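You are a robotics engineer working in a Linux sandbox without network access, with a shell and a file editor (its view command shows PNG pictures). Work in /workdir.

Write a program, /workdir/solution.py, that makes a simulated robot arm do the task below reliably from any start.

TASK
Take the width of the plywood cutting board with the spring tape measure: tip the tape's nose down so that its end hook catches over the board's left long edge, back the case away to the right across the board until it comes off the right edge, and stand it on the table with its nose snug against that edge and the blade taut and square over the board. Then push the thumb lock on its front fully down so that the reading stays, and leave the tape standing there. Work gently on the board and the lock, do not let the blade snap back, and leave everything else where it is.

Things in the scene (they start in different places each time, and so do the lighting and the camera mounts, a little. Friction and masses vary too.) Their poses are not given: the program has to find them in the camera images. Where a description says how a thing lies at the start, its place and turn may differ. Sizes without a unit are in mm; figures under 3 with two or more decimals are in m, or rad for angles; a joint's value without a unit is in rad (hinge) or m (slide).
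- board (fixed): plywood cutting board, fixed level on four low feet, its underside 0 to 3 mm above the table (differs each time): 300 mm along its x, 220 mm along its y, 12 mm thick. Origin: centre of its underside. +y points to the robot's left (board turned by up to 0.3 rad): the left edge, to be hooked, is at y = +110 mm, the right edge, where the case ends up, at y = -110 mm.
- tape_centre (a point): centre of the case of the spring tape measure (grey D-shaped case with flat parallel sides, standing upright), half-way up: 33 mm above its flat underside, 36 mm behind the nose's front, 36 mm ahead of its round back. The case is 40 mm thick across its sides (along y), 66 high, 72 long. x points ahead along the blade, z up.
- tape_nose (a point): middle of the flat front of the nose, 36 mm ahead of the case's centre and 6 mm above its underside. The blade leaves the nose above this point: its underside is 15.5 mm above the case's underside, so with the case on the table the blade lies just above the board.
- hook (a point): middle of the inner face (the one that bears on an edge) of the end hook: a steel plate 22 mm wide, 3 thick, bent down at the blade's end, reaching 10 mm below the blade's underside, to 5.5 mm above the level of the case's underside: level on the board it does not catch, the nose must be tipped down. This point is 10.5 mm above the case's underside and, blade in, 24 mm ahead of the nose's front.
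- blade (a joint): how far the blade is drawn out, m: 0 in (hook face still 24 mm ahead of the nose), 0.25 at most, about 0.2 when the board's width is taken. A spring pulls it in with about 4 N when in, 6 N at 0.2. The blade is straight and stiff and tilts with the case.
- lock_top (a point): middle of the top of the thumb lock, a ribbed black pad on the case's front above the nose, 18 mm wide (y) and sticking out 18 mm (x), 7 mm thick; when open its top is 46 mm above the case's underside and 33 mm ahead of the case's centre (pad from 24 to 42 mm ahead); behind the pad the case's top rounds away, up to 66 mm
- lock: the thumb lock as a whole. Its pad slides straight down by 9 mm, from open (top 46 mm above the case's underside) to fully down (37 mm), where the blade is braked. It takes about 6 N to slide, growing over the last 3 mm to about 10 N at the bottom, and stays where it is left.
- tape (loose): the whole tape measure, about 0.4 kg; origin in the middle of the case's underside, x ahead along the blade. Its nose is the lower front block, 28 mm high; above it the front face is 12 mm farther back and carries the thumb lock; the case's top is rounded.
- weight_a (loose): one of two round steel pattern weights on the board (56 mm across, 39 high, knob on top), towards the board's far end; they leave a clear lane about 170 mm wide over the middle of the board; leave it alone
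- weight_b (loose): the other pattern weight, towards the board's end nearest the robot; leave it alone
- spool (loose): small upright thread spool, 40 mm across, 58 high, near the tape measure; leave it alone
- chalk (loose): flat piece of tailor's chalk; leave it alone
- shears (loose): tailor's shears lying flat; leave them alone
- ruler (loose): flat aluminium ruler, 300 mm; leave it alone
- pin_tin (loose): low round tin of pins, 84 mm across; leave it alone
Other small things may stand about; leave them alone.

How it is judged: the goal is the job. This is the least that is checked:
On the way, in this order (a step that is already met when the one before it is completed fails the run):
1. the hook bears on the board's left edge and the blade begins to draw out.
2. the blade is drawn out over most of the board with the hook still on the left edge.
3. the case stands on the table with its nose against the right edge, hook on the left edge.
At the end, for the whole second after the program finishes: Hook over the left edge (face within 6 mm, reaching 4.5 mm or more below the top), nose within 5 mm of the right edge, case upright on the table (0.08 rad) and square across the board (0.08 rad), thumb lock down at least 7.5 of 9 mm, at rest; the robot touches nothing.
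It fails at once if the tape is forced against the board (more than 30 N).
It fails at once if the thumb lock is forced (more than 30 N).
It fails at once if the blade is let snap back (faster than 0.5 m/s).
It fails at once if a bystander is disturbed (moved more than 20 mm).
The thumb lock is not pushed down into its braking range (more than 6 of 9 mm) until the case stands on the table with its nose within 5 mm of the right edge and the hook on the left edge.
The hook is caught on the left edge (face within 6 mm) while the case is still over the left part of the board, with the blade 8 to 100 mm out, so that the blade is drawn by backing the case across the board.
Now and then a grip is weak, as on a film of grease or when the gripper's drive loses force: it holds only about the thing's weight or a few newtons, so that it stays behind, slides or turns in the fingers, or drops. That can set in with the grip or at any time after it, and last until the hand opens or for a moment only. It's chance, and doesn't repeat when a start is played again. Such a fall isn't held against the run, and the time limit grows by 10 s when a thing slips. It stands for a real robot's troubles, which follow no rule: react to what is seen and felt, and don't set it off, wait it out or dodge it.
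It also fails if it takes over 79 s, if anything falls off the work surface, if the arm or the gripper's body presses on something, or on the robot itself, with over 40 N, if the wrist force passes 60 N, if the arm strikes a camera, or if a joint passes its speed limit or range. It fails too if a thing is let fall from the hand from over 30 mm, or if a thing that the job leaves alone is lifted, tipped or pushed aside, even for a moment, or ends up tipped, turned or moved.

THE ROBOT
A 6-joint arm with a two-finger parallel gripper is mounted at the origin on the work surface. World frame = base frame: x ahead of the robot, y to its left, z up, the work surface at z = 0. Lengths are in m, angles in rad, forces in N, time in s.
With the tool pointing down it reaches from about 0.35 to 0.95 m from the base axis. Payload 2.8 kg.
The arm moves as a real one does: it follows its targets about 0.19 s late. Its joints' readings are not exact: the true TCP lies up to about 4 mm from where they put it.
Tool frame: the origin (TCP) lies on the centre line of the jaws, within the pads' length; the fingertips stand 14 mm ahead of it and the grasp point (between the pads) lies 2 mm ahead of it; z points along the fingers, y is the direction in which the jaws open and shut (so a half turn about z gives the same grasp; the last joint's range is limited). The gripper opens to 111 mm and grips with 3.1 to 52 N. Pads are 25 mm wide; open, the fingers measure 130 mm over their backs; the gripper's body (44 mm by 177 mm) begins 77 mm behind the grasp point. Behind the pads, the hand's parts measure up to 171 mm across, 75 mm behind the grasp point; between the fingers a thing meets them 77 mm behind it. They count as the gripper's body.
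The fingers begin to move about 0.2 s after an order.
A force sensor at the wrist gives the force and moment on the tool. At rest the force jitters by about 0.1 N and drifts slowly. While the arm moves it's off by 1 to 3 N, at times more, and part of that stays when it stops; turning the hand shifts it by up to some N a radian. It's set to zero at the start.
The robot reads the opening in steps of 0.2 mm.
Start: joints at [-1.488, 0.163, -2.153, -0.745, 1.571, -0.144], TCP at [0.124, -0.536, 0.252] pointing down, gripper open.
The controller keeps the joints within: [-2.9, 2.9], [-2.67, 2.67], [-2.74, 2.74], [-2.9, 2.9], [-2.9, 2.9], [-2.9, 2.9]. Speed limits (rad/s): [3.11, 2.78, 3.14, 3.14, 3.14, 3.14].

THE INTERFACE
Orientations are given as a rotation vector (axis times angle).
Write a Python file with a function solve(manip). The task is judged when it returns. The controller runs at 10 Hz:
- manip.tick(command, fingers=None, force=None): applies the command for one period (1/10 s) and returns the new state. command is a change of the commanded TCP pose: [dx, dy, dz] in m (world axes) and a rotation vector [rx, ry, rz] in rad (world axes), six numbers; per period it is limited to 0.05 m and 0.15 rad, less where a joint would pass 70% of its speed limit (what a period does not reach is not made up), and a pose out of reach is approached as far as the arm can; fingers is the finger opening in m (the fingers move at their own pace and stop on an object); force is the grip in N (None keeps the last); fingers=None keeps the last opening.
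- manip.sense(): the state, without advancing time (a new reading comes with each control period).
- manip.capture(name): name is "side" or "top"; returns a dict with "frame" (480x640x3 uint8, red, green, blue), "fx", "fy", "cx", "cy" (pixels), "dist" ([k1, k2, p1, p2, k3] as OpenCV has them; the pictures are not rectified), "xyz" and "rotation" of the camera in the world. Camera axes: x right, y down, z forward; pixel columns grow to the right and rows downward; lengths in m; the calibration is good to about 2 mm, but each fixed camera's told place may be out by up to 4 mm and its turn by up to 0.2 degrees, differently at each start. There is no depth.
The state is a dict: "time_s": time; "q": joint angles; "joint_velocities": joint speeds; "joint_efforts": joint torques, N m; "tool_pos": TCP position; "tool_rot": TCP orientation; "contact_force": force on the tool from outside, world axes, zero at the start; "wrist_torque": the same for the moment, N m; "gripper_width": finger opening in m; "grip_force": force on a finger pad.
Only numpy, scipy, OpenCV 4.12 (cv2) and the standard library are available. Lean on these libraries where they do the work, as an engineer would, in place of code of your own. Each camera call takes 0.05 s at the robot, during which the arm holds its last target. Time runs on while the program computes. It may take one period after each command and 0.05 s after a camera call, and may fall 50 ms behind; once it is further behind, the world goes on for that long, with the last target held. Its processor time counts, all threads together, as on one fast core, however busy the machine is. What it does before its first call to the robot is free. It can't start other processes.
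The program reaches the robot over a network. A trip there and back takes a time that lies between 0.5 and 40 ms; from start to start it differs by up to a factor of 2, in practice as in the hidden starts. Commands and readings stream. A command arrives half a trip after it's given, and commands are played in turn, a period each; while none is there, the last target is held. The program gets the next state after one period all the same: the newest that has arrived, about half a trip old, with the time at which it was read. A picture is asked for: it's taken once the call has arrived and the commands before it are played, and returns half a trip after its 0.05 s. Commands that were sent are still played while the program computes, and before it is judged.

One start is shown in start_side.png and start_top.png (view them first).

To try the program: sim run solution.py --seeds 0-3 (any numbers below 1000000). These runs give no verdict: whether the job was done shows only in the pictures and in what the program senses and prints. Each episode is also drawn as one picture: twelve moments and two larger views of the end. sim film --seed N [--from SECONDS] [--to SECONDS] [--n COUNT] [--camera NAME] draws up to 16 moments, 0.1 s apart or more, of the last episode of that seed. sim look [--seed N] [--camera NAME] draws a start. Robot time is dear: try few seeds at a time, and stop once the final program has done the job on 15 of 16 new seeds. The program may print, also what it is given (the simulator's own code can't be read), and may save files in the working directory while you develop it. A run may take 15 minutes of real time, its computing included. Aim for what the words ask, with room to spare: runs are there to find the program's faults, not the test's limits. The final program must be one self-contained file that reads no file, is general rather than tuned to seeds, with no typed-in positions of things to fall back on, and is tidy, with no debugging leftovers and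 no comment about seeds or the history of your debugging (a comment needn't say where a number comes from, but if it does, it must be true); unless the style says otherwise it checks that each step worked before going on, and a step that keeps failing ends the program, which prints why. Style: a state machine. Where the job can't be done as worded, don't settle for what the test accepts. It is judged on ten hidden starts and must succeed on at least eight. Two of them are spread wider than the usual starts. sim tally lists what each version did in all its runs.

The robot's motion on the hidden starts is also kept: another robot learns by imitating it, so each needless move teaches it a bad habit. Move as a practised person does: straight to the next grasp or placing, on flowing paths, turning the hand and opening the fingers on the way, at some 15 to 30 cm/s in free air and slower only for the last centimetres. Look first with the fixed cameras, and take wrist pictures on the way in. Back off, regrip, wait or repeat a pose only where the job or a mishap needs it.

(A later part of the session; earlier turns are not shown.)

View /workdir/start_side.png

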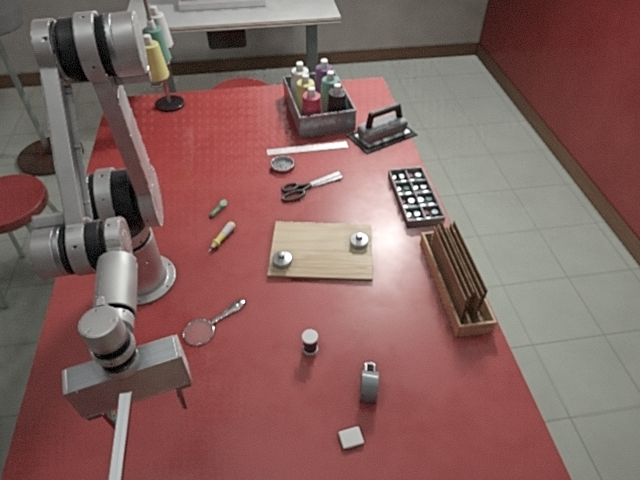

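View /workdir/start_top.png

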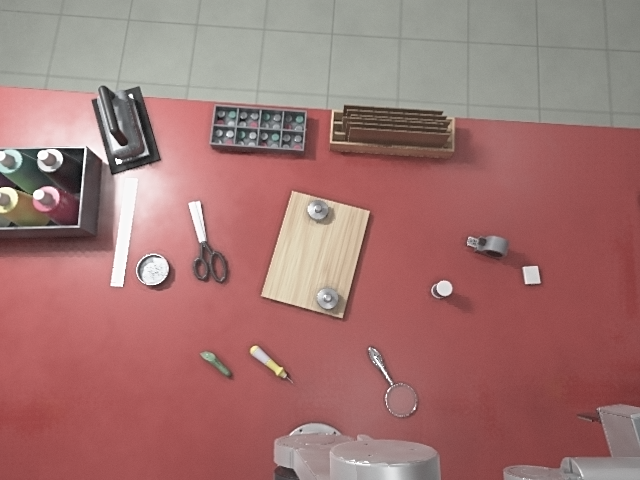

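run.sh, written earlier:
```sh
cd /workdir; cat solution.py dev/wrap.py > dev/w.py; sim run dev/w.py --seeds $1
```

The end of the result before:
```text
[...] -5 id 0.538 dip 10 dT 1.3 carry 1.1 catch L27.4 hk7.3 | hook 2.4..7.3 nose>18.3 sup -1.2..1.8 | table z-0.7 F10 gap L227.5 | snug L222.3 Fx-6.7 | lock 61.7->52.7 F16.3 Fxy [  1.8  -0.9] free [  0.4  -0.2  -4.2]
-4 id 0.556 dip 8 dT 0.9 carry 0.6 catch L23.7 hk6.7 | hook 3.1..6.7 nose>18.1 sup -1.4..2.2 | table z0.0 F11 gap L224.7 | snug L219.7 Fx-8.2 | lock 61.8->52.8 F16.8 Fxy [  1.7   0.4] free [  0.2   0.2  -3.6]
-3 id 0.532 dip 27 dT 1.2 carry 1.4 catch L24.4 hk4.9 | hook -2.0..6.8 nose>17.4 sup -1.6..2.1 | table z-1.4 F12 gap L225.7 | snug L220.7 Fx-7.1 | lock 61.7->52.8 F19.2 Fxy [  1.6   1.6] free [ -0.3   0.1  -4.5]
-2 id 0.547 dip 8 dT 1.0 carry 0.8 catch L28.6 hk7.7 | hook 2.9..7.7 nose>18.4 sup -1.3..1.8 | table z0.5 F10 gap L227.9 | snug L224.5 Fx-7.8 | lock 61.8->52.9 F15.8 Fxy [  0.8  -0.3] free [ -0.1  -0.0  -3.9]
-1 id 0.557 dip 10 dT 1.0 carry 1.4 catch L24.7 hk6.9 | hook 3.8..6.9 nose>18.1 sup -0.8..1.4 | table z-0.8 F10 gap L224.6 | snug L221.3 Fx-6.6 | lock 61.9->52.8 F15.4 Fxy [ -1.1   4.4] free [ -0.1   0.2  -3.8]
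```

```bash
cd /workdir && cat solution.py && cat dev/wrap.py dev/run.sh && sim tally
```

```bash
cd /workdir && ls -t pics | head -20; ls
```

```text
"""Take the width of the cutting board with the spring tape measure.

A state machine:  look -> grasp -> carry -> hook -> draw -> stand -> snug -> release -> press -> inspect.
A mishap in any state leads to `recover`, which leaves the tape standing, and from there to `look_again`.

A hand pose is (x, y, z, yaw, pitch): the TCP's place, the heading of the tape held between the fingers,
and how far its nose is tipped down.
"""
from collections import deque
from itertools import chain

import cv2
import numpy as np
from scipy.ndimage import map_coordinates, maximum_filter1d
from scipy.optimize import least_squares, minimize
from scipy.spatial.transform import Rotation

cv2.setNumThreads(1)

# The things (m)
BOARD_HALF = np.array([0.150, 0.110])
BOARD_WIDTH = 2 * BOARD_HALF[1]
BOARD_TOP = 0.0135
WEIGHT_RADIUS = 0.028
TALLEST_BYSTANDER = 0.058
CASE_WIDTH = 0.040
NOSE_AHEAD = 0.036          # of the case's centre
STUB_LENGTH = 0.024         # from nose to hook, blade in
HOOK_TIP = 0.0055           # above the case's underside
LOCK_TOP = 0.046
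LOCK_TRAVEL = 0.009

# The robot
PERIOD = 0.1
FINGERTIP = 0.014
TOOL_IN_TAPE = np.diag([-1.0, 1.0, -1.0])
JOINT_AXES = np.array([[0, 0, 1], [0, 1, 0], [0, -1, 0], [0, 1, 0], [0, 0, 1], [0, -1, 0]], float)
LINKS = np.array([[0, 0.079, 0.297], [0, 0, 0.416], [0, 0, 0.351], [0, 0, 0.219], [0, -0.218, 0], [0, 0, 0]])
SLACK = np.array([0, 0.01, 0.01, 0.01, 0, 0])   # rad lost on reversing, by the joints that set the height

# The job (m, N)
GRIP_HEIGHT = 0.033
GRIP_FORCE = 45.0
SLIDING_GRIP = 4.0          # so light that the case slides in the pads before it is forced against anything
OPENING = 0.066
CATCH_HOOK_Z = 0.0055       # heights of the hook's tip and the nose's lower corner as the hook catches
CATCH_NOSE_Z = 0.018
OVERREACH = 0.012           # of the hook beyond the left edge as it comes down
NOSE_GAP = 0.006            # between nose and right edge as the case comes down
PRESS_AHEAD = 0.0085        # of the fingertips' centre beyond the nose: their rear half covers the lock
MAX_MISHAPS = 4

# Maps of the table
MAP_CORNER = np.array([0.20, -0.65])
MAP_SHAPE = (350, 550)
MAP_CELL = 0.002

UP = np.array([0, 0, 1.0, 0, 0])


class Mishap(Exception):
    """A step went wrong; the job can be tried again."""


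class Failure(Exception):
    """The job cannot go on."""


def tape_axes(yaw, pitch=0.0):
    return Rotation.from_euler("ZY", [yaw, pitch]).as_matrix()


def turn(yaw):
    return tape_axes(yaw)[:2, :2]


# ---------------------------------------------------------------- seeing

def prism(profile, half_width):
    """Corner points (m) of an x-z profile (mm) drawn out along y."""
    return np.array([[x, y, z] for x, z in profile for y in (-half_width, half_width)]) / 1000


def block(x0, x1, half_width, z0, z1):
    return prism([(x0, z0), (x1, z0), (x1, z1), (x0, z1)], half_width)


ROUND_BACK = [(-3 + 33 * np.cos(a), 33 + 33 * np.sin(a)) for a in np.radians(np.arange(35, 271, 18))]
# Convex parts of the tape from the lowest up, each with its colour as (body, bright, dark).
TAPE_PARTS = (
    (block(36, 63, 12, 15.5, 17), (255, 255, 0)),
    (block(20, 36, 20, 0, 28), (255, 0, 0)),
    (block(24, 42, 9, 39, 46), (255, 0, 255)),
    (prism(ROUND_BACK + [(-20, 0), (24, 0)], 20), (255, 0, 0)),
)


class View:
    """One picture with its calibration."""

    def __init__(self, shot):
        self.rgb = shot["frame"].astype(np.float32)
        self.matrix = np.array([[shot["fx"], 0, shot["cx"]], [0, shot["fy"], shot["cy"]], [0, 0, 1]])
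        self.dist = np.asarray(shot["dist"], float)
        self.origin = np.asarray(shot["xyz"], float)
        self.axes = Rotation.from_rotvec(shot["rotation"]).as_matrix()

    def project(self, points):
        local = (np.reshape(points, (-1, 3)) - self.origin) @ self.axes
        return cv2.projectPoints(local, np.zeros(3), np.zeros(3), self.matrix, self.dist)[0][:, 0]

    def on_plane(self, pixels, z):
        flat = cv2.undistortPoints(np.reshape(pixels, (-1, 1, 2)).astype(float), self.matrix, self.dist)[:, 0]
        rays = np.c_[flat, np.ones(len(flat))] @ self.axes.T
        return self.origin + rays * (z - self.origin[2]) / rays[:, 2:]

    def plan(self, image, z):
        """An image of this view redrawn as a map of the plane at height z: rows along x, columns along y."""
        cells = np.array([[0, MAP_CELL, MAP_CORNER[0]], [MAP_CELL, 0, MAP_CORNER[1]], [0, 0, z]])
        cells[:, 2] -= self.origin
        u, v = cv2.initUndistortRectifyMap(self.matrix, self.dist, np.linalg.inv(self.axes.T @ cells), np.eye(3),
                                           MAP_SHAPE[::-1], cv2.CV_32FC1)
        return cv2.remap(image, u, v, cv2.INTER_LINEAR, borderMode=cv2.BORDER_REPLICATE)

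    def tint_at(self, xy, z):
        """Green less blue, which is high on wood even in glare, at points of the plane at height z."""
        pixels = self.project(np.dstack([xy, np.full(xy.shape[:2], z)]))
        return map_coordinates(self.rgb[..., 1] - self.rgb[..., 2], pixels.T[::-1], order=1).reshape(xy.shape[:2])

    def yellowness(self):
        green, blue = self.rgb[..., 1], self.rgb[..., 2]
        return (green - blue) / (green + blue + 20)

    def greyness(self):
        """1 where the picture is colourless, 0 where it is as warm as the table or board around it."""
        warm = self.rgb[..., 0] - self.rgb[..., 2]
        around = cv2.medianBlur(np.clip(warm, 0, 255).astype(np.uint8), 61).astype(np.float32)
        return np.clip((0.75 - warm / np.maximum(around, 15)) / 0.6, 0, 1)


def map_to_xy(row_column):
    return MAP_CORNER + np.asarray(row_column, float) * MAP_CELL


def disc(radius):
    size = 2 * int(radius / MAP_CELL) + 1
    return cv2.getStructuringElement(cv2.MORPH_ELLIPSE, (size, size))


def find_board(view):
    """Rough (x, y, yaw) of the yellowish patch that has the board's size."""
    yellow = cv2.GaussianBlur(view.plan(view.yellowness(), BOARD_TOP), (0, 0), 1)
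    found = []
    for level in (0.06, 0.045, 0.03, 0.02):
        wood = cv2.morphologyEx((yellow > level).astype(np.uint8), cv2.MORPH_OPEN, disc(0.008))
        for contour in cv2.findContours(wood, cv2.RETR_EXTERNAL, cv2.CHAIN_APPROX_SIMPLE)[0]:
            corners = map_to_xy(cv2.boxPoints(cv2.minAreaRect(contour))[:, ::-1])
            short, long = sorted(np.diff(corners[:3], axis=0), key=np.linalg.norm)
            misfit = np.abs(np.linalg.norm([long, short], axis=1) - 2 * BOARD_HALF).sum()
            if misfit < 0.04:
                found.append((misfit, *corners.mean(0), np.arctan(long[1] / long[0])))
    if not found:
        raise Failure("the board is not to be seen")
    return np.array(min(found)[1:])


def fit_board(view, pose):
    """Refine (x, y, yaw) on the change of tint at the rim of the board's top face."""
    along = np.linspace(-0.9, 0.9, 25)
    normals = np.repeat([[1, 0], [-1, 0], [0, 1], [0, -1]], len(along), axis=0)
    rim = (normals + np.abs(normals[:, ::-1]) * np.tile(along, 4)[:, None]) * BOARD_HALF
    # Where the camera looks well onto a side face, that face blurs the rim.
    eye = (view.origin[:2] - pose[:2]) @ turn(pose[2])
    sharp = ((eye - rim) * normals).sum(1) < 0.4 * view.origin[2]
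    rim, normals = rim[sharp], normals[sharp]
    for reach in (0.022, 0.010):
        local = rim[:, None] + normals[:, None] * np.arange(-reach, reach, 0.0004)[:, None]
        world = local @ turn(pose[2]).T + pose[:2]
        profiles = cv2.GaussianBlur(view.tint_at(world, BOARD_TOP), (31, 1), 5)
        edge = world[np.arange(len(rim)), np.gradient(profiles, axis=1).argmin(1)]
        pose = least_squares(lambda p: (((edge - p[:2]) @ turn(p[2]) - rim) * normals).sum(1),
                             pose, loss="soft_l1", f_scale=0.0007).x
    return pose


def find_lane(view, board, clutter):
    """Board x of a line between the weights with room for the case beyond the right edge."""
    yellow = cv2.filter2D(view.plan(view.yellowness(), BOARD_TOP + 0.012), -1, disc(WEIGHT_RADIUS).astype(np.float32))
    local = (map_to_xy(np.dstack(np.indices(MAP_SHAPE))) - board[:2]) @ turn(board[2])
    inside = (np.abs(local) < BOARD_HALF - WEIGHT_RADIUS + 0.002).all(2)
    ends = [inside & (side * local[..., 0] > 0.06) for side in (-1, 1)]
    near, far = (local[end][yellow[end].argmin(), 0] for end in ends)

    clutter = (clutter - board[:2]) @ turn(board[2])
    beyond = -clutter[:, 1] - BOARD_HALF[1]
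    in_the_way = clutter[(beyond > 0.005) & (beyond < 0.1), 0]
    middle = (near + far) / 2
    lanes = middle + np.linspace(-1, 1, 15) * max(0, (far - near) / 2 - WEIGHT_RADIUS - 0.055)
    return max(lanes, key=lambda x: np.abs(in_the_way - x).min(initial=0.055) - 0.1 * abs(x - middle))


def find_clutter(view, grey, board, tape):
    """Places (x, y) of the colourless things on the board and to its right, the tape apart."""
    solid = cv2.morphologyEx((view.plan(grey, 0.03) > 0.6).astype(np.uint8), cv2.MORPH_OPEN, disc(0.004))
    places = map_to_xy(2 * np.argwhere(solid[::2, ::2]))
    places = places[(places - board[:2]) @ turn(board[2])[:, 1] < BOARD_HALF[1]]
    local = (places - tape[:2]) @ turn(tape[2])
    return places[(np.abs(local - [0.012, 0]) > [0.07, 0.04]).any(1)]


class TapeMatcher:
    """Compares drawings of the tape, standing at height z, with the part of a picture around a point."""
    HALF = 40
    ZOOM = 3

    def __init__(self, view, grey, point, z):
        self.view, self.point, self.z = view, point, z
        centre = np.round(view.project(point)[0])
        self.corner = centre - self.HALF
        size = (2 * self.HALF + 1,) * 2
        light = np.log(cv2.getRectSubPix(np.ascontiguousarray(view.rgb[..., 1]), size, tuple(centre)) + 30)
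        contrast = light - np.median(light[self.HALF - 8:self.HALF + 9, self.HALF - 8:self.HALF + 9])
        self.features = np.dstack([cv2.getRectSubPix(grey, size, tuple(centre)), np.clip(contrast, -0.5, 0.5)])

    def template(self, pose):
        """Weights that reward a grey body with colour around it, a bright blade and a dark lock."""
        axes = tape_axes(pose[2])
        canvas = np.zeros((len(self.features) * self.ZOOM,) * 2 + (3,), np.uint8)
        for corners, colour in TAPE_PARTS:
            pixels = self.view.project(corners @ axes.T + [pose[0], pose[1], self.z])
            pixels = np.round(((pixels - self.corner + 0.5) * self.ZOOM - 0.5) * 16).astype(np.int32)
            cv2.fillConvexPoly(canvas, cv2.convexHull(pixels), colour, cv2.LINE_8, 4)
        drawing = cv2.resize(canvas, self.features.shape[:2], interpolation=cv2.INTER_AREA)
        body, bright, dark = cv2.split(drawing.astype(np.float32) / 255)
        body = cv2.GaussianBlur(body, (0, 0), 0.8)
        halo = cv2.dilate(body, np.ones((9, 9))) - body
        return np.dstack([2 * body - halo, bright - dark]) / (body * body).sum()

    def search(self):
        """Best (score, (x, y, yaw)) over all turns and over shifts of some pixels."""
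        margin = 10
        found = []
        for yaw in np.arange(0, 2 * np.pi, 0.3):
            template = self.template([*self.point[:2], yaw])[margin:-margin, margin:-margin]
            _, peak, _, shift = cv2.minMaxLoc(cv2.matchTemplate(self.features, template, cv2.TM_CCORR))
            found.append((peak - 1, yaw, shift))
        score, yaw, shift = max(found)
        pixel = self.view.project([*self.point[:2], self.z]) + shift - margin
        return score, np.r_[self.view.on_plane(pixel, self.z)[0, :2], yaw]

    def refine(self, pose):
        scale = np.array([0.004, 0.004, 0.1])
        best = minimize(lambda u: 1 - float((self.template(pose + u * scale) * self.features).sum()), np.zeros(3),
                        method="Nelder-Mead", options=dict(initial_simplex=np.vstack([np.zeros(3), np.eye(3)]),
                                                           xatol=0.05, fatol=0.002, maxfev=90))
        return -best.fun, pose + best.x * scale


def on_board(xy, board, margin=0.0):
    return (np.abs((xy - board[:2]) @ turn(board[2])) < BOARD_HALF + margin).all()


def find_tape(view, grey, board):
    """((x, y, yaw), height of what it stands on) of the upright tape, or None."""
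    response = cv2.GaussianBlur(grey, (0, 0), 6) - cv2.GaussianBlur(grey, (0, 0), 18)
    peaks = (response == cv2.dilate(response, np.ones((15, 15)))) & (response > 0.25)
    pixels = cv2.connectedComponentsWithStats(cv2.dilate(peaks.astype(np.uint8), np.ones((7, 7))))[3]
    found = []
    for point in view.on_plane(pixels[1:], 0.04):
        left_of_board = ((point[:2] - board[:2]) @ turn(board[2]))[1] > BOARD_HALF[1] + 0.04
        if point[0] > 0.15 and 0.3 < np.hypot(*point[:2]) < 0.9 and not left_of_board:
            matcher = TapeMatcher(view, grey, point, BOARD_TOP if on_board(point[:2], board) else 0.0)
            found.append((*matcher.search(), matcher))
    found.sort(key=lambda match: -match[0])
    refined = [(*matcher.refine(pose), matcher.z) for _, pose, matcher in found[:2]]
    score, pose, z = max(refined, key=lambda match: match[0], default=(0, None, 0))
    return (pose, z) if score > 0.68 else None


def blade_lies_across(view, board, lane):
    """Whether a narrow colourless strip runs square across the board near the lane, wherever wood shows beside it."""
    x, y = np.meshgrid(lane + np.arange(-0.04, 0.0401, 0.002), np.linspace(-0.07, 0.1, 18))
    tint = view.tint_at(np.dstack([x, y]) @ turn(board[2]).T + board[:2], BOARD_TOP + 0.003)
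    flanks = np.minimum(tint[:, :-22], tint[:, 22:])
    visible = (flanks > 10).sum(0)
    strip = ((flanks > 10) & (tint[:, 11:-11] < 0.6 * flanks)).sum(0)
    return ((strip >= 9) & (strip >= 0.85 * visible)).any()


# ---------------------------------------------------------------- moving

def skeleton(q):
    """The joints' places, the last one being the TCP, and their axes."""
    frame, places, axes = np.eye(3), [np.zeros(3)], []
    for axis, link, angle in zip(JOINT_AXES, LINKS, q):
        axes.append(frame @ axis)
        frame = frame @ cv2.Rodrigues(axis * angle)[0]
        places.append(places[-1] + frame @ link)
    return np.array(places[:-1]), np.array(axes)


def jacobian(q):
    places, axes = skeleton(q)
    return np.vstack([np.cross(axes, places[-1] - places).T, axes.T])


def tool_rotation(pose):
    return Rotation.from_matrix(tape_axes(*pose[3:]) @ TOOL_IN_TAPE)


class Arm:
    """Streams smoothed hand poses to the robot. Successive moves blend into each other."""
    SMOOTHING = np.array([1, 3, 4, 3, 1]) / 12

    def __init__(self, manip):
        self.manip = manip
        self.state = manip.sense()
        self.sent_place = np.array(self.state["tool_pos"])
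        self.sent_rotation = Rotation.from_rotvec(self.state["tool_rot"])
        self.forces = deque([self.force], 4)
        self.fingers, self.grip = None, GRIP_FORCE
        self.exact = False                  # whether the joints' slack is made up for
        self.senses = np.zeros(6)           # which way each joint last ran
        self.kick = np.zeros(6)
< truncated lines 325-521 >
... its planned height, yield if the tape bears on the board, and do not let it climb."""
        arm = self.arm
        span, hook_z = self.span_and_hook_z(arm.pose - [0, 0, 0, 0, arm.dipped])
        error = hook_z - self.span_and_hook_z(arm.expected)[1]
        change = 0.00015 * (self.support - 3) if self.support > 4 else -0.1 * error
        arm.lift = np.clip(arm.lift + change, -0.008, 0.008)
        # A hook that creeps up the edge drags the hand down by its friction; a blade on the edge pushes it up.
        if self.tension > 2 and span > 0.035:
            excess = np.clip(self.support - np.clip(self.support, -0.3, 2.3), -1.5, 1.5)
            arm.dip = np.clip(arm.dip - 0.0005 * excess / max(span + NOSE_AHEAD, 0.1), 0, 0.2)

    def pull(self, *legs):
        """Move with the blade out and check that its pull stays steady."""
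        def moment():
            return np.cross(self.arm.state["wrist_torque"], self.across)[2]

        before, slack = moment(), 0
        for _ in self.watched(self.arm.move(*legs, turn_rate=0.3)):
            self.keep_hook_down()
            if before - moment() > 0.6:
                raise Mishap("the blade's pull has given way")
            before, slack = moment(), slack + 1 if self.tension < 1.5 else 0
            if slack > 2:
                raise Mishap("the blade's pull is gone")

    def let_go(self, opening=OPENING):
        self.holding = self.hooked = self.arm.exact = False
        self.arm.fingers = opening
        self.free_force = np.zeros(3)
        if not any(self.arm.width > CASE_WIDTH + 0.004 for _ in self.arm.settle(15)):
            raise Failure("the fingers do not open")
        self.arm.rebase()

    # -- states

    def look(self):
        top, side = View(self.manip.capture("top")), View(self.manip.capture("side"))
        board = fit_board(top, find_board(top))
        self.boards = {"top": board, "side": fit_board(side, board)}
        # Both cameras are a little off, so the truth is likely between them.
        self.top_error = np.clip(0.4 * (self.boards["side"] - board)[:2], -0.006, 0.006)
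        grey = top.greyness()
        found = find_tape(top, grey, board)
        if found is None:
            raise Failure("the tape measure is not to be seen standing")
        clutter = find_clutter(top, grey, board, found[0])
        self.clutter = clutter + self.top_error
        self.lane = find_lane(top, board, clutter)
        self.heading = board[2] + np.pi / 2
        self.across = tape_axes(self.heading)[:, 0]
        self.seen_edge = np.r_[board[:2] + self.top_error + turn(board[2]) @ [self.lane, BOARD_HALF[1]], 0]
        self.aim_at(*found)
        return self.grasp

    def aim_at(self, tape, stand_z):
        yaw = self.heading + (tape[2] - self.heading + np.pi) % (2 * np.pi) - np.pi
        self.pick = np.r_[tape[:2] + self.top_error, stand_z + GRIP_HEIGHT, yaw, 0]
        self.edge = self.seen_edge
        self.at_right_edge = False

    def grasp(self):
        arm = self.arm
        arm.fingers, arm.grip = OPENING, GRIP_FORCE
        self.go((self.pick + 0.08 * UP, 0.28), (self.pick + 0.03 * UP, 0.15), (self.pick, 0.08))
        self.wait(3)
        arm.fingers = 0.0
        self.wait_for(lambda: self.case_in_fingers and arm.state["grip_force"] > 0.7 * GRIP_FORCE,
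                      "the fingers get no firm hold of the case")
        self.grip_height = GRIP_HEIGHT + arm.pose[2] - self.pick[2]
        self.holding = True
        return self.carry

    def carry(self):
        arm = self.arm
        empty = arm.steady_force
        over_edge = self.hand_for(STUB_LENGTH, CATCH_HOOK_Z, CATCH_NOSE_Z, OVERREACH + 0.003)
        for _ in self.watched(arm.move(*self.carry_legs(self.pick, over_edge), (over_edge + 0.022 * UP, 0.1))):
            if arm.pose[2] > self.pick[2] + 0.02 and abs(arm.force - arm.steady_force)[2] > 3:
                raise Mishap("the tape has jerked in the fingers")
        self.free_force = arm.steady_force
        if (empty - self.free_force)[2] < 1.5:
            raise Mishap("the tape's weight is not felt")
        return self.hook

    def hook(self):
        arm = self.arm
        beyond_edge = self.hand_for(STUB_LENGTH, CATCH_HOOK_Z, CATCH_NOSE_Z, OVERREACH)
        for _ in self.watched(arm.move((beyond_edge + 0.012 * UP, 0.04), (beyond_edge, 0.016))):
            if self.support > 3:
                raise Mishap("the tape meets the board too early")
        self.free_force = arm.steady_force
        self.hooked = arm.exact = True
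        for _ in self.watched(arm.move(*self.draw_legs(STUB_LENGTH, 0.045), turn_rate=0.3)):
            self.keep_hook_down()
            if self.support > 5:
                raise Mishap("the tape drags on the board")
            drawn = self.span_and_hook_z(arm.pose)[0] - STUB_LENGTH - 0.002
            if self.tension > 2 + 0.5 * max(self.support, 0) and drawn > -OVERREACH:
                # The pull tells where the edge really is.
                self.edge = self.edge - drawn * np.cos(arm.pose[4]) * self.across
                return self.draw
        raise Mishap("the hook has not caught")

    def draw(self):
        span = max(self.span_and_hook_z(self.arm.goal)[0] + 0.003, STUB_LENGTH)
        self.pull(*self.draw_legs(span, BOARD_WIDTH + NOSE_GAP))
        return self.stand

    def stand(self):
        span = BOARD_WIDTH + NOSE_GAP
        self.pull((self.hand_for(span, HOOK_TIP, 0.017), 0.02), (self.hand_for(span, HOOK_TIP, 0.004), 0.025))
        self.arm.exact = False
        if not self.go_until(lambda: self.support > 3.5, (self.hand_for(span, HOOK_TIP, 0.001), 0.012),
                             (self.hand_for(span, HOOK_TIP - 0.007, -0.007), 0.006)):
            raise Mishap("the table is not felt under the case")
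        if self.arm.pose[2] > self.grip_height + 0.007:
            raise Mishap("the case is stopped above the table")
        return self.snug

    def snug(self):
        """Slide the nose up to the edge, holding so lightly that the pads give way before the force grows."""
        arm = self.arm
        arm.grip = SLIDING_GRIP
        self.wait_for(lambda: arm.state["grip_force"] < 3 * SLIDING_GRIP, "the grip does not ease")
        ahead = np.r_[self.across, 0, 0]
        if not self.go_until(lambda: self.tension < -2.5, (arm.goal + (NOSE_GAP + 0.014) * ahead, 0.015)):
            raise Mishap("the nose is not felt against the right edge")
        excess = self.span_and_hook_z(arm.pose)[0] + 0.001 - BOARD_WIDTH
        if abs(excess) > 0.008:
            raise Mishap("the nose is stopped away from the right edge")
        self.edge = self.edge - excess * self.across
        return self.release

    def release(self):
        self.let_go(CASE_WIDTH + 0.016)
        self.at_right_edge = True
        self.go((self.arm.goal + 0.012 * UP, 0.12), (self.over_lock(0.018), 0.12))
        return self.press

    def press(self):
        arm = self.arm
        arm.fingers, arm.grip = 0.0, GRIP_FORCE / 2
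        ahead, touch = 0.0, None
        for _ in range(4):
            self.go((self.over_lock(0.018, ahead), 0.1), (self.over_lock(0.007, ahead), 0.03))
            touch, stop = self.push_down(touch)
            if stop is not None and touch - stop > LOCK_TRAVEL - 0.002:
                return self.inspect
            # An early stop is the case's top, behind the lock; no stop means the fingers passed in front of it.
            ahead += -0.007 if stop is None else 0.006
            for _ in arm.move((np.r_[arm.goal[:2], self.over_lock(0.018)[2:]], 0.08)):
                pass
            self.wait(3)
        raise Failure("the thumb lock does not go down")

    def push_down(self, touch):
        """Lower the closed fingers, slowly towards the end of the lock's travel, until something hard stops them.

        Returns the TCP's heights at the first touch of any try and at the stop; either may be None.
        """
        arm = self.arm
        idle = arm.steady_force[2]
        floor = self.over_lock(-LOCK_TRAVEL - 0.008)[2]
        felt = None
        while arm.goal[2] > floor:
            near_end = felt is not None and arm.goal[2] < felt - LOCK_TRAVEL + 0.002
            arm.goal = arm.goal - (0.003 if near_end else 0.012) * PERIOD * UP
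            arm.tick()
            push, rise = arm.force[2] - idle, arm.force[2] - arm.forces[-2][2]
            if felt is None and push > 2.5:
                felt = arm.pose[2]
                touch = max(felt, touch or felt)
            if push > 15 or (push > 10 and rise > 1.5):
                arm.halt()
                return touch, arm.pose[2]
        return touch, None

    def inspect(self):
        for _ in self.arm.move((self.arm.goal + 0.11 * UP, 0.2)):
            pass
        self.wait(4)
        if not self.blade_seen():
            raise Failure("the lock is down, but the blade is not to be seen across the board")
        print("The tape stands locked at the right edge, its blade across the board.")
        return None

    def blade_seen(self):
        return any(blade_lies_across(View(self.manip.capture(name)), self.boards[name], self.lane)
                   for name in ("side", "top"))

    def recover(self):
        """Let the blade in gently, stand the tape somewhere safe and take the hand off it."""
        arm = self.arm
        arm.halt()
        self.at_right_edge |= self.hooked and arm.pose[2] < self.grip_height + 0.012
        if self.holding and self.case_in_fingers and not self.at_right_edge:
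            if self.hooked:
                self.rewind()
            self.hooked = arm.exact = False
            self.put_down()
        self.let_go()
        for _ in arm.move((np.r_[arm.goal[:2], max(arm.goal[2], 0.125), arm.goal[3:]], 0.15)):
            pass
        return self.look_again

    def rewind(self):
        """Go back along the blade until it pulls no more. The nose is kept high, as the case may have sagged."""
        arm = self.arm
        span = self.span_and_hook_z(arm.pose)[0]
        if span < STUB_LENGTH - 0.008:
            return
        legs = self.draw_legs(max(span, STUB_LENGTH), STUB_LENGTH, raised=0.008)
        legs.append((legs[-1][0] + 0.008 * np.r_[self.across, 0, 0], 0.02))
        slack = 0
        for _ in chain(arm.move(*legs, turn_rate=0.4), arm.settle(3)):
            self.keep_hook_down()
            off_edge = self.tension < 1.0 and self.span_and_hook_z(arm.pose)[0] > STUB_LENGTH + 0.012
            slack = slack + 1 if off_edge else 0
            if slack > 2 or self.support > 12 or not self.case_in_fingers:
                break
        arm.halt()

    def put_down(self):
        """Stand the tape in the lane if it is over the board, else where it was taken from."""
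        arm = self.arm
        place = self.pick
        if on_board(arm.goal[:2] - self.top_error, self.boards["top"], margin=0.05):
            place = np.r_[(self.seen_edge - 0.09 * self.across)[:2], BOARD_TOP + GRIP_HEIGHT, self.heading, 0]
        place = place - [0, 0, arm.lift, 0, arm.dip]
        legs = self.carry_legs(arm.goal, place) if np.linalg.norm((place - arm.goal)[:2]) > 0.01 else []
        height = min(legs[-1][0][2] if legs else arm.goal[2], place[2] + 0.025)
        if any(not self.case_in_fingers for _ in arm.move(*legs, (np.r_[place[:2], height, place[3:]], 0.08))):
            arm.halt()
            return
        arm.grip = SLIDING_GRIP
        for _ in chain(arm.move((place - 0.003 * UP, 0.03)), arm.settle(3)):
            if arm.force[2] > 1.0 or not self.case_in_fingers:
                break
        arm.halt()

    def look_again(self):
        """Move aside just until the top camera sees the tape, and go on from how it stands."""
        arm = self.arm
        lost_at = np.r_[arm.goal[:2], 0.03]
        eye = np.asarray(self.manip.capture("top")["xyz"], float)
        for radius in (0.12, np.inf):
            for _ in arm.move((self.lookout, 0.28)):
                if not arm.hides(eye, lost_at, radius):
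                    break
            self.wait()
            if self.at_right_edge and self.blade_seen():
                self.go((self.over_lock(0.06), 0.28))
                return self.press
            top = View(self.manip.capture("top"))
            found = find_tape(top, top.greyness(), self.boards["top"])
            if found:
                self.aim_at(*found)
                return self.grasp
        raise Failure("the tape measure is not to be seen standing upright")


def solve(manip):
    try:
        Job(manip).run()
    except Failure as failure:
        print(f"Giving up: {failure}.")

import pickle,sys,time
class Spy:
    def __init__(s,m): s.m=m;s.log=[];s.job=None;s.pics=[]
    def sense(s): return s.m.sense()
    def capture(s,n):
        c=s.m.capture(n);s.pics.append((n,len(s.log),c));return c
    def tick(s,c,fingers=None,force=None):
        f=sys._getframe();names=[]
        while f: names.append(f.f_code.co_name);f=f.f_back
        tag=names[names.index('run')-1]
        fingers,force=inject(s,tag,fingers,force)
        st=s.m.tick(c,fingers=fingers,force=force);j=s.job;a=j.arm
        s.log.append(dict(tag=tag,st=st,cmd=c,exp=a.expected,tgt=a.target,lift=a.lift,dip=a.dip,kick=a.kick.copy(),edge=j.edge,gh=j.grip_height,free=j.free_force));return st
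def inject(s,tag,fingers,force): return fingers,force
#INJECT
def solve(manip):
    s=Spy(manip);j=s.job=Job(s)
    try: j.run()
    except Failure as e: print('Giving up',e)
    finally:
        s.capture('top');s.capture('side')
        pickle.dump(dict(log=s.log,pics=s.pics,**{k:v for k,v in j.__dict__.items() if k not in('manip','arm')}),open('/workdir/data/r_%d.pkl'%time.time_ns(),'wb'))
        print('id',round(j.boards['top'][0],3),'board',j.boards['top'].round(3),'pick',j.pick.round(3),'lane %.3f'%j.lane)
cd /workdir; cat solution.py dev/wrap.py > dev/w.py; sim run dev/w.py --seeds $1
version 1, dev/grab.py: 20 runs, on seeds 0-19; peak wrist force 0 N, highest fall 0 mm, largest shift of a thing to be left alone 0 mm
version 2, dev/proto.py: 1 runs, on seeds 0; peak wrist force 23 N, highest fall 0 mm, largest shift of a thing to be left alone 0 mm
version 3, dev/proto.py: 1 runs, on seeds 0; peak wrist force 28 N, highest fall 0 mm, largest shift of a thing to be left alone 0 mm
version 4, dev/w.py: 1 runs, on seeds 0; peak wrist force 18 N, highest fall 0 mm, largest shift of a thing to be left alone 0 mm
version 5, dev/w.py: 4 runs, on seeds 1-4; peak wrist force 31 N, highest fall 0 mm, largest shift of a thing to be left alone 0 mm
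version 6, dev/w.py: 3 runs, on seeds 5-7; peak wrist force 16 N, highest fall 0 mm, largest shift of a thing to be left alone 0 mm
version 7, dev/w.py: 4 runs, on seeds 7-10; peak wrist force 19 N, highest fall 0 mm, largest shift of a thing to be left alone 0 mm
version 8, dev/w.py: 7 runs, on seeds 11-17; peak wrist force 20 N, highest fall 0 mm, largest shift of a thing to be left alone 0 mm
The program as it stands hasn't run.
```

```text
film_41_17.png
film_41_16.png
film_41_15.png
film_41_14.png
film_41_13.png
film_41_12.png
film_41_11.png
film_34_10.png
film_34_9.png
film_34_8.png
film_34_7.png
film_30_7.png
film_30_6.png
film_30_5.png
film_27_4.png
film_27_3.png
film_27_2.png
film_27_1.png
film_23_0.png
m.png
data
dev
pics
solution.py
start_side.png
start_top.png
```

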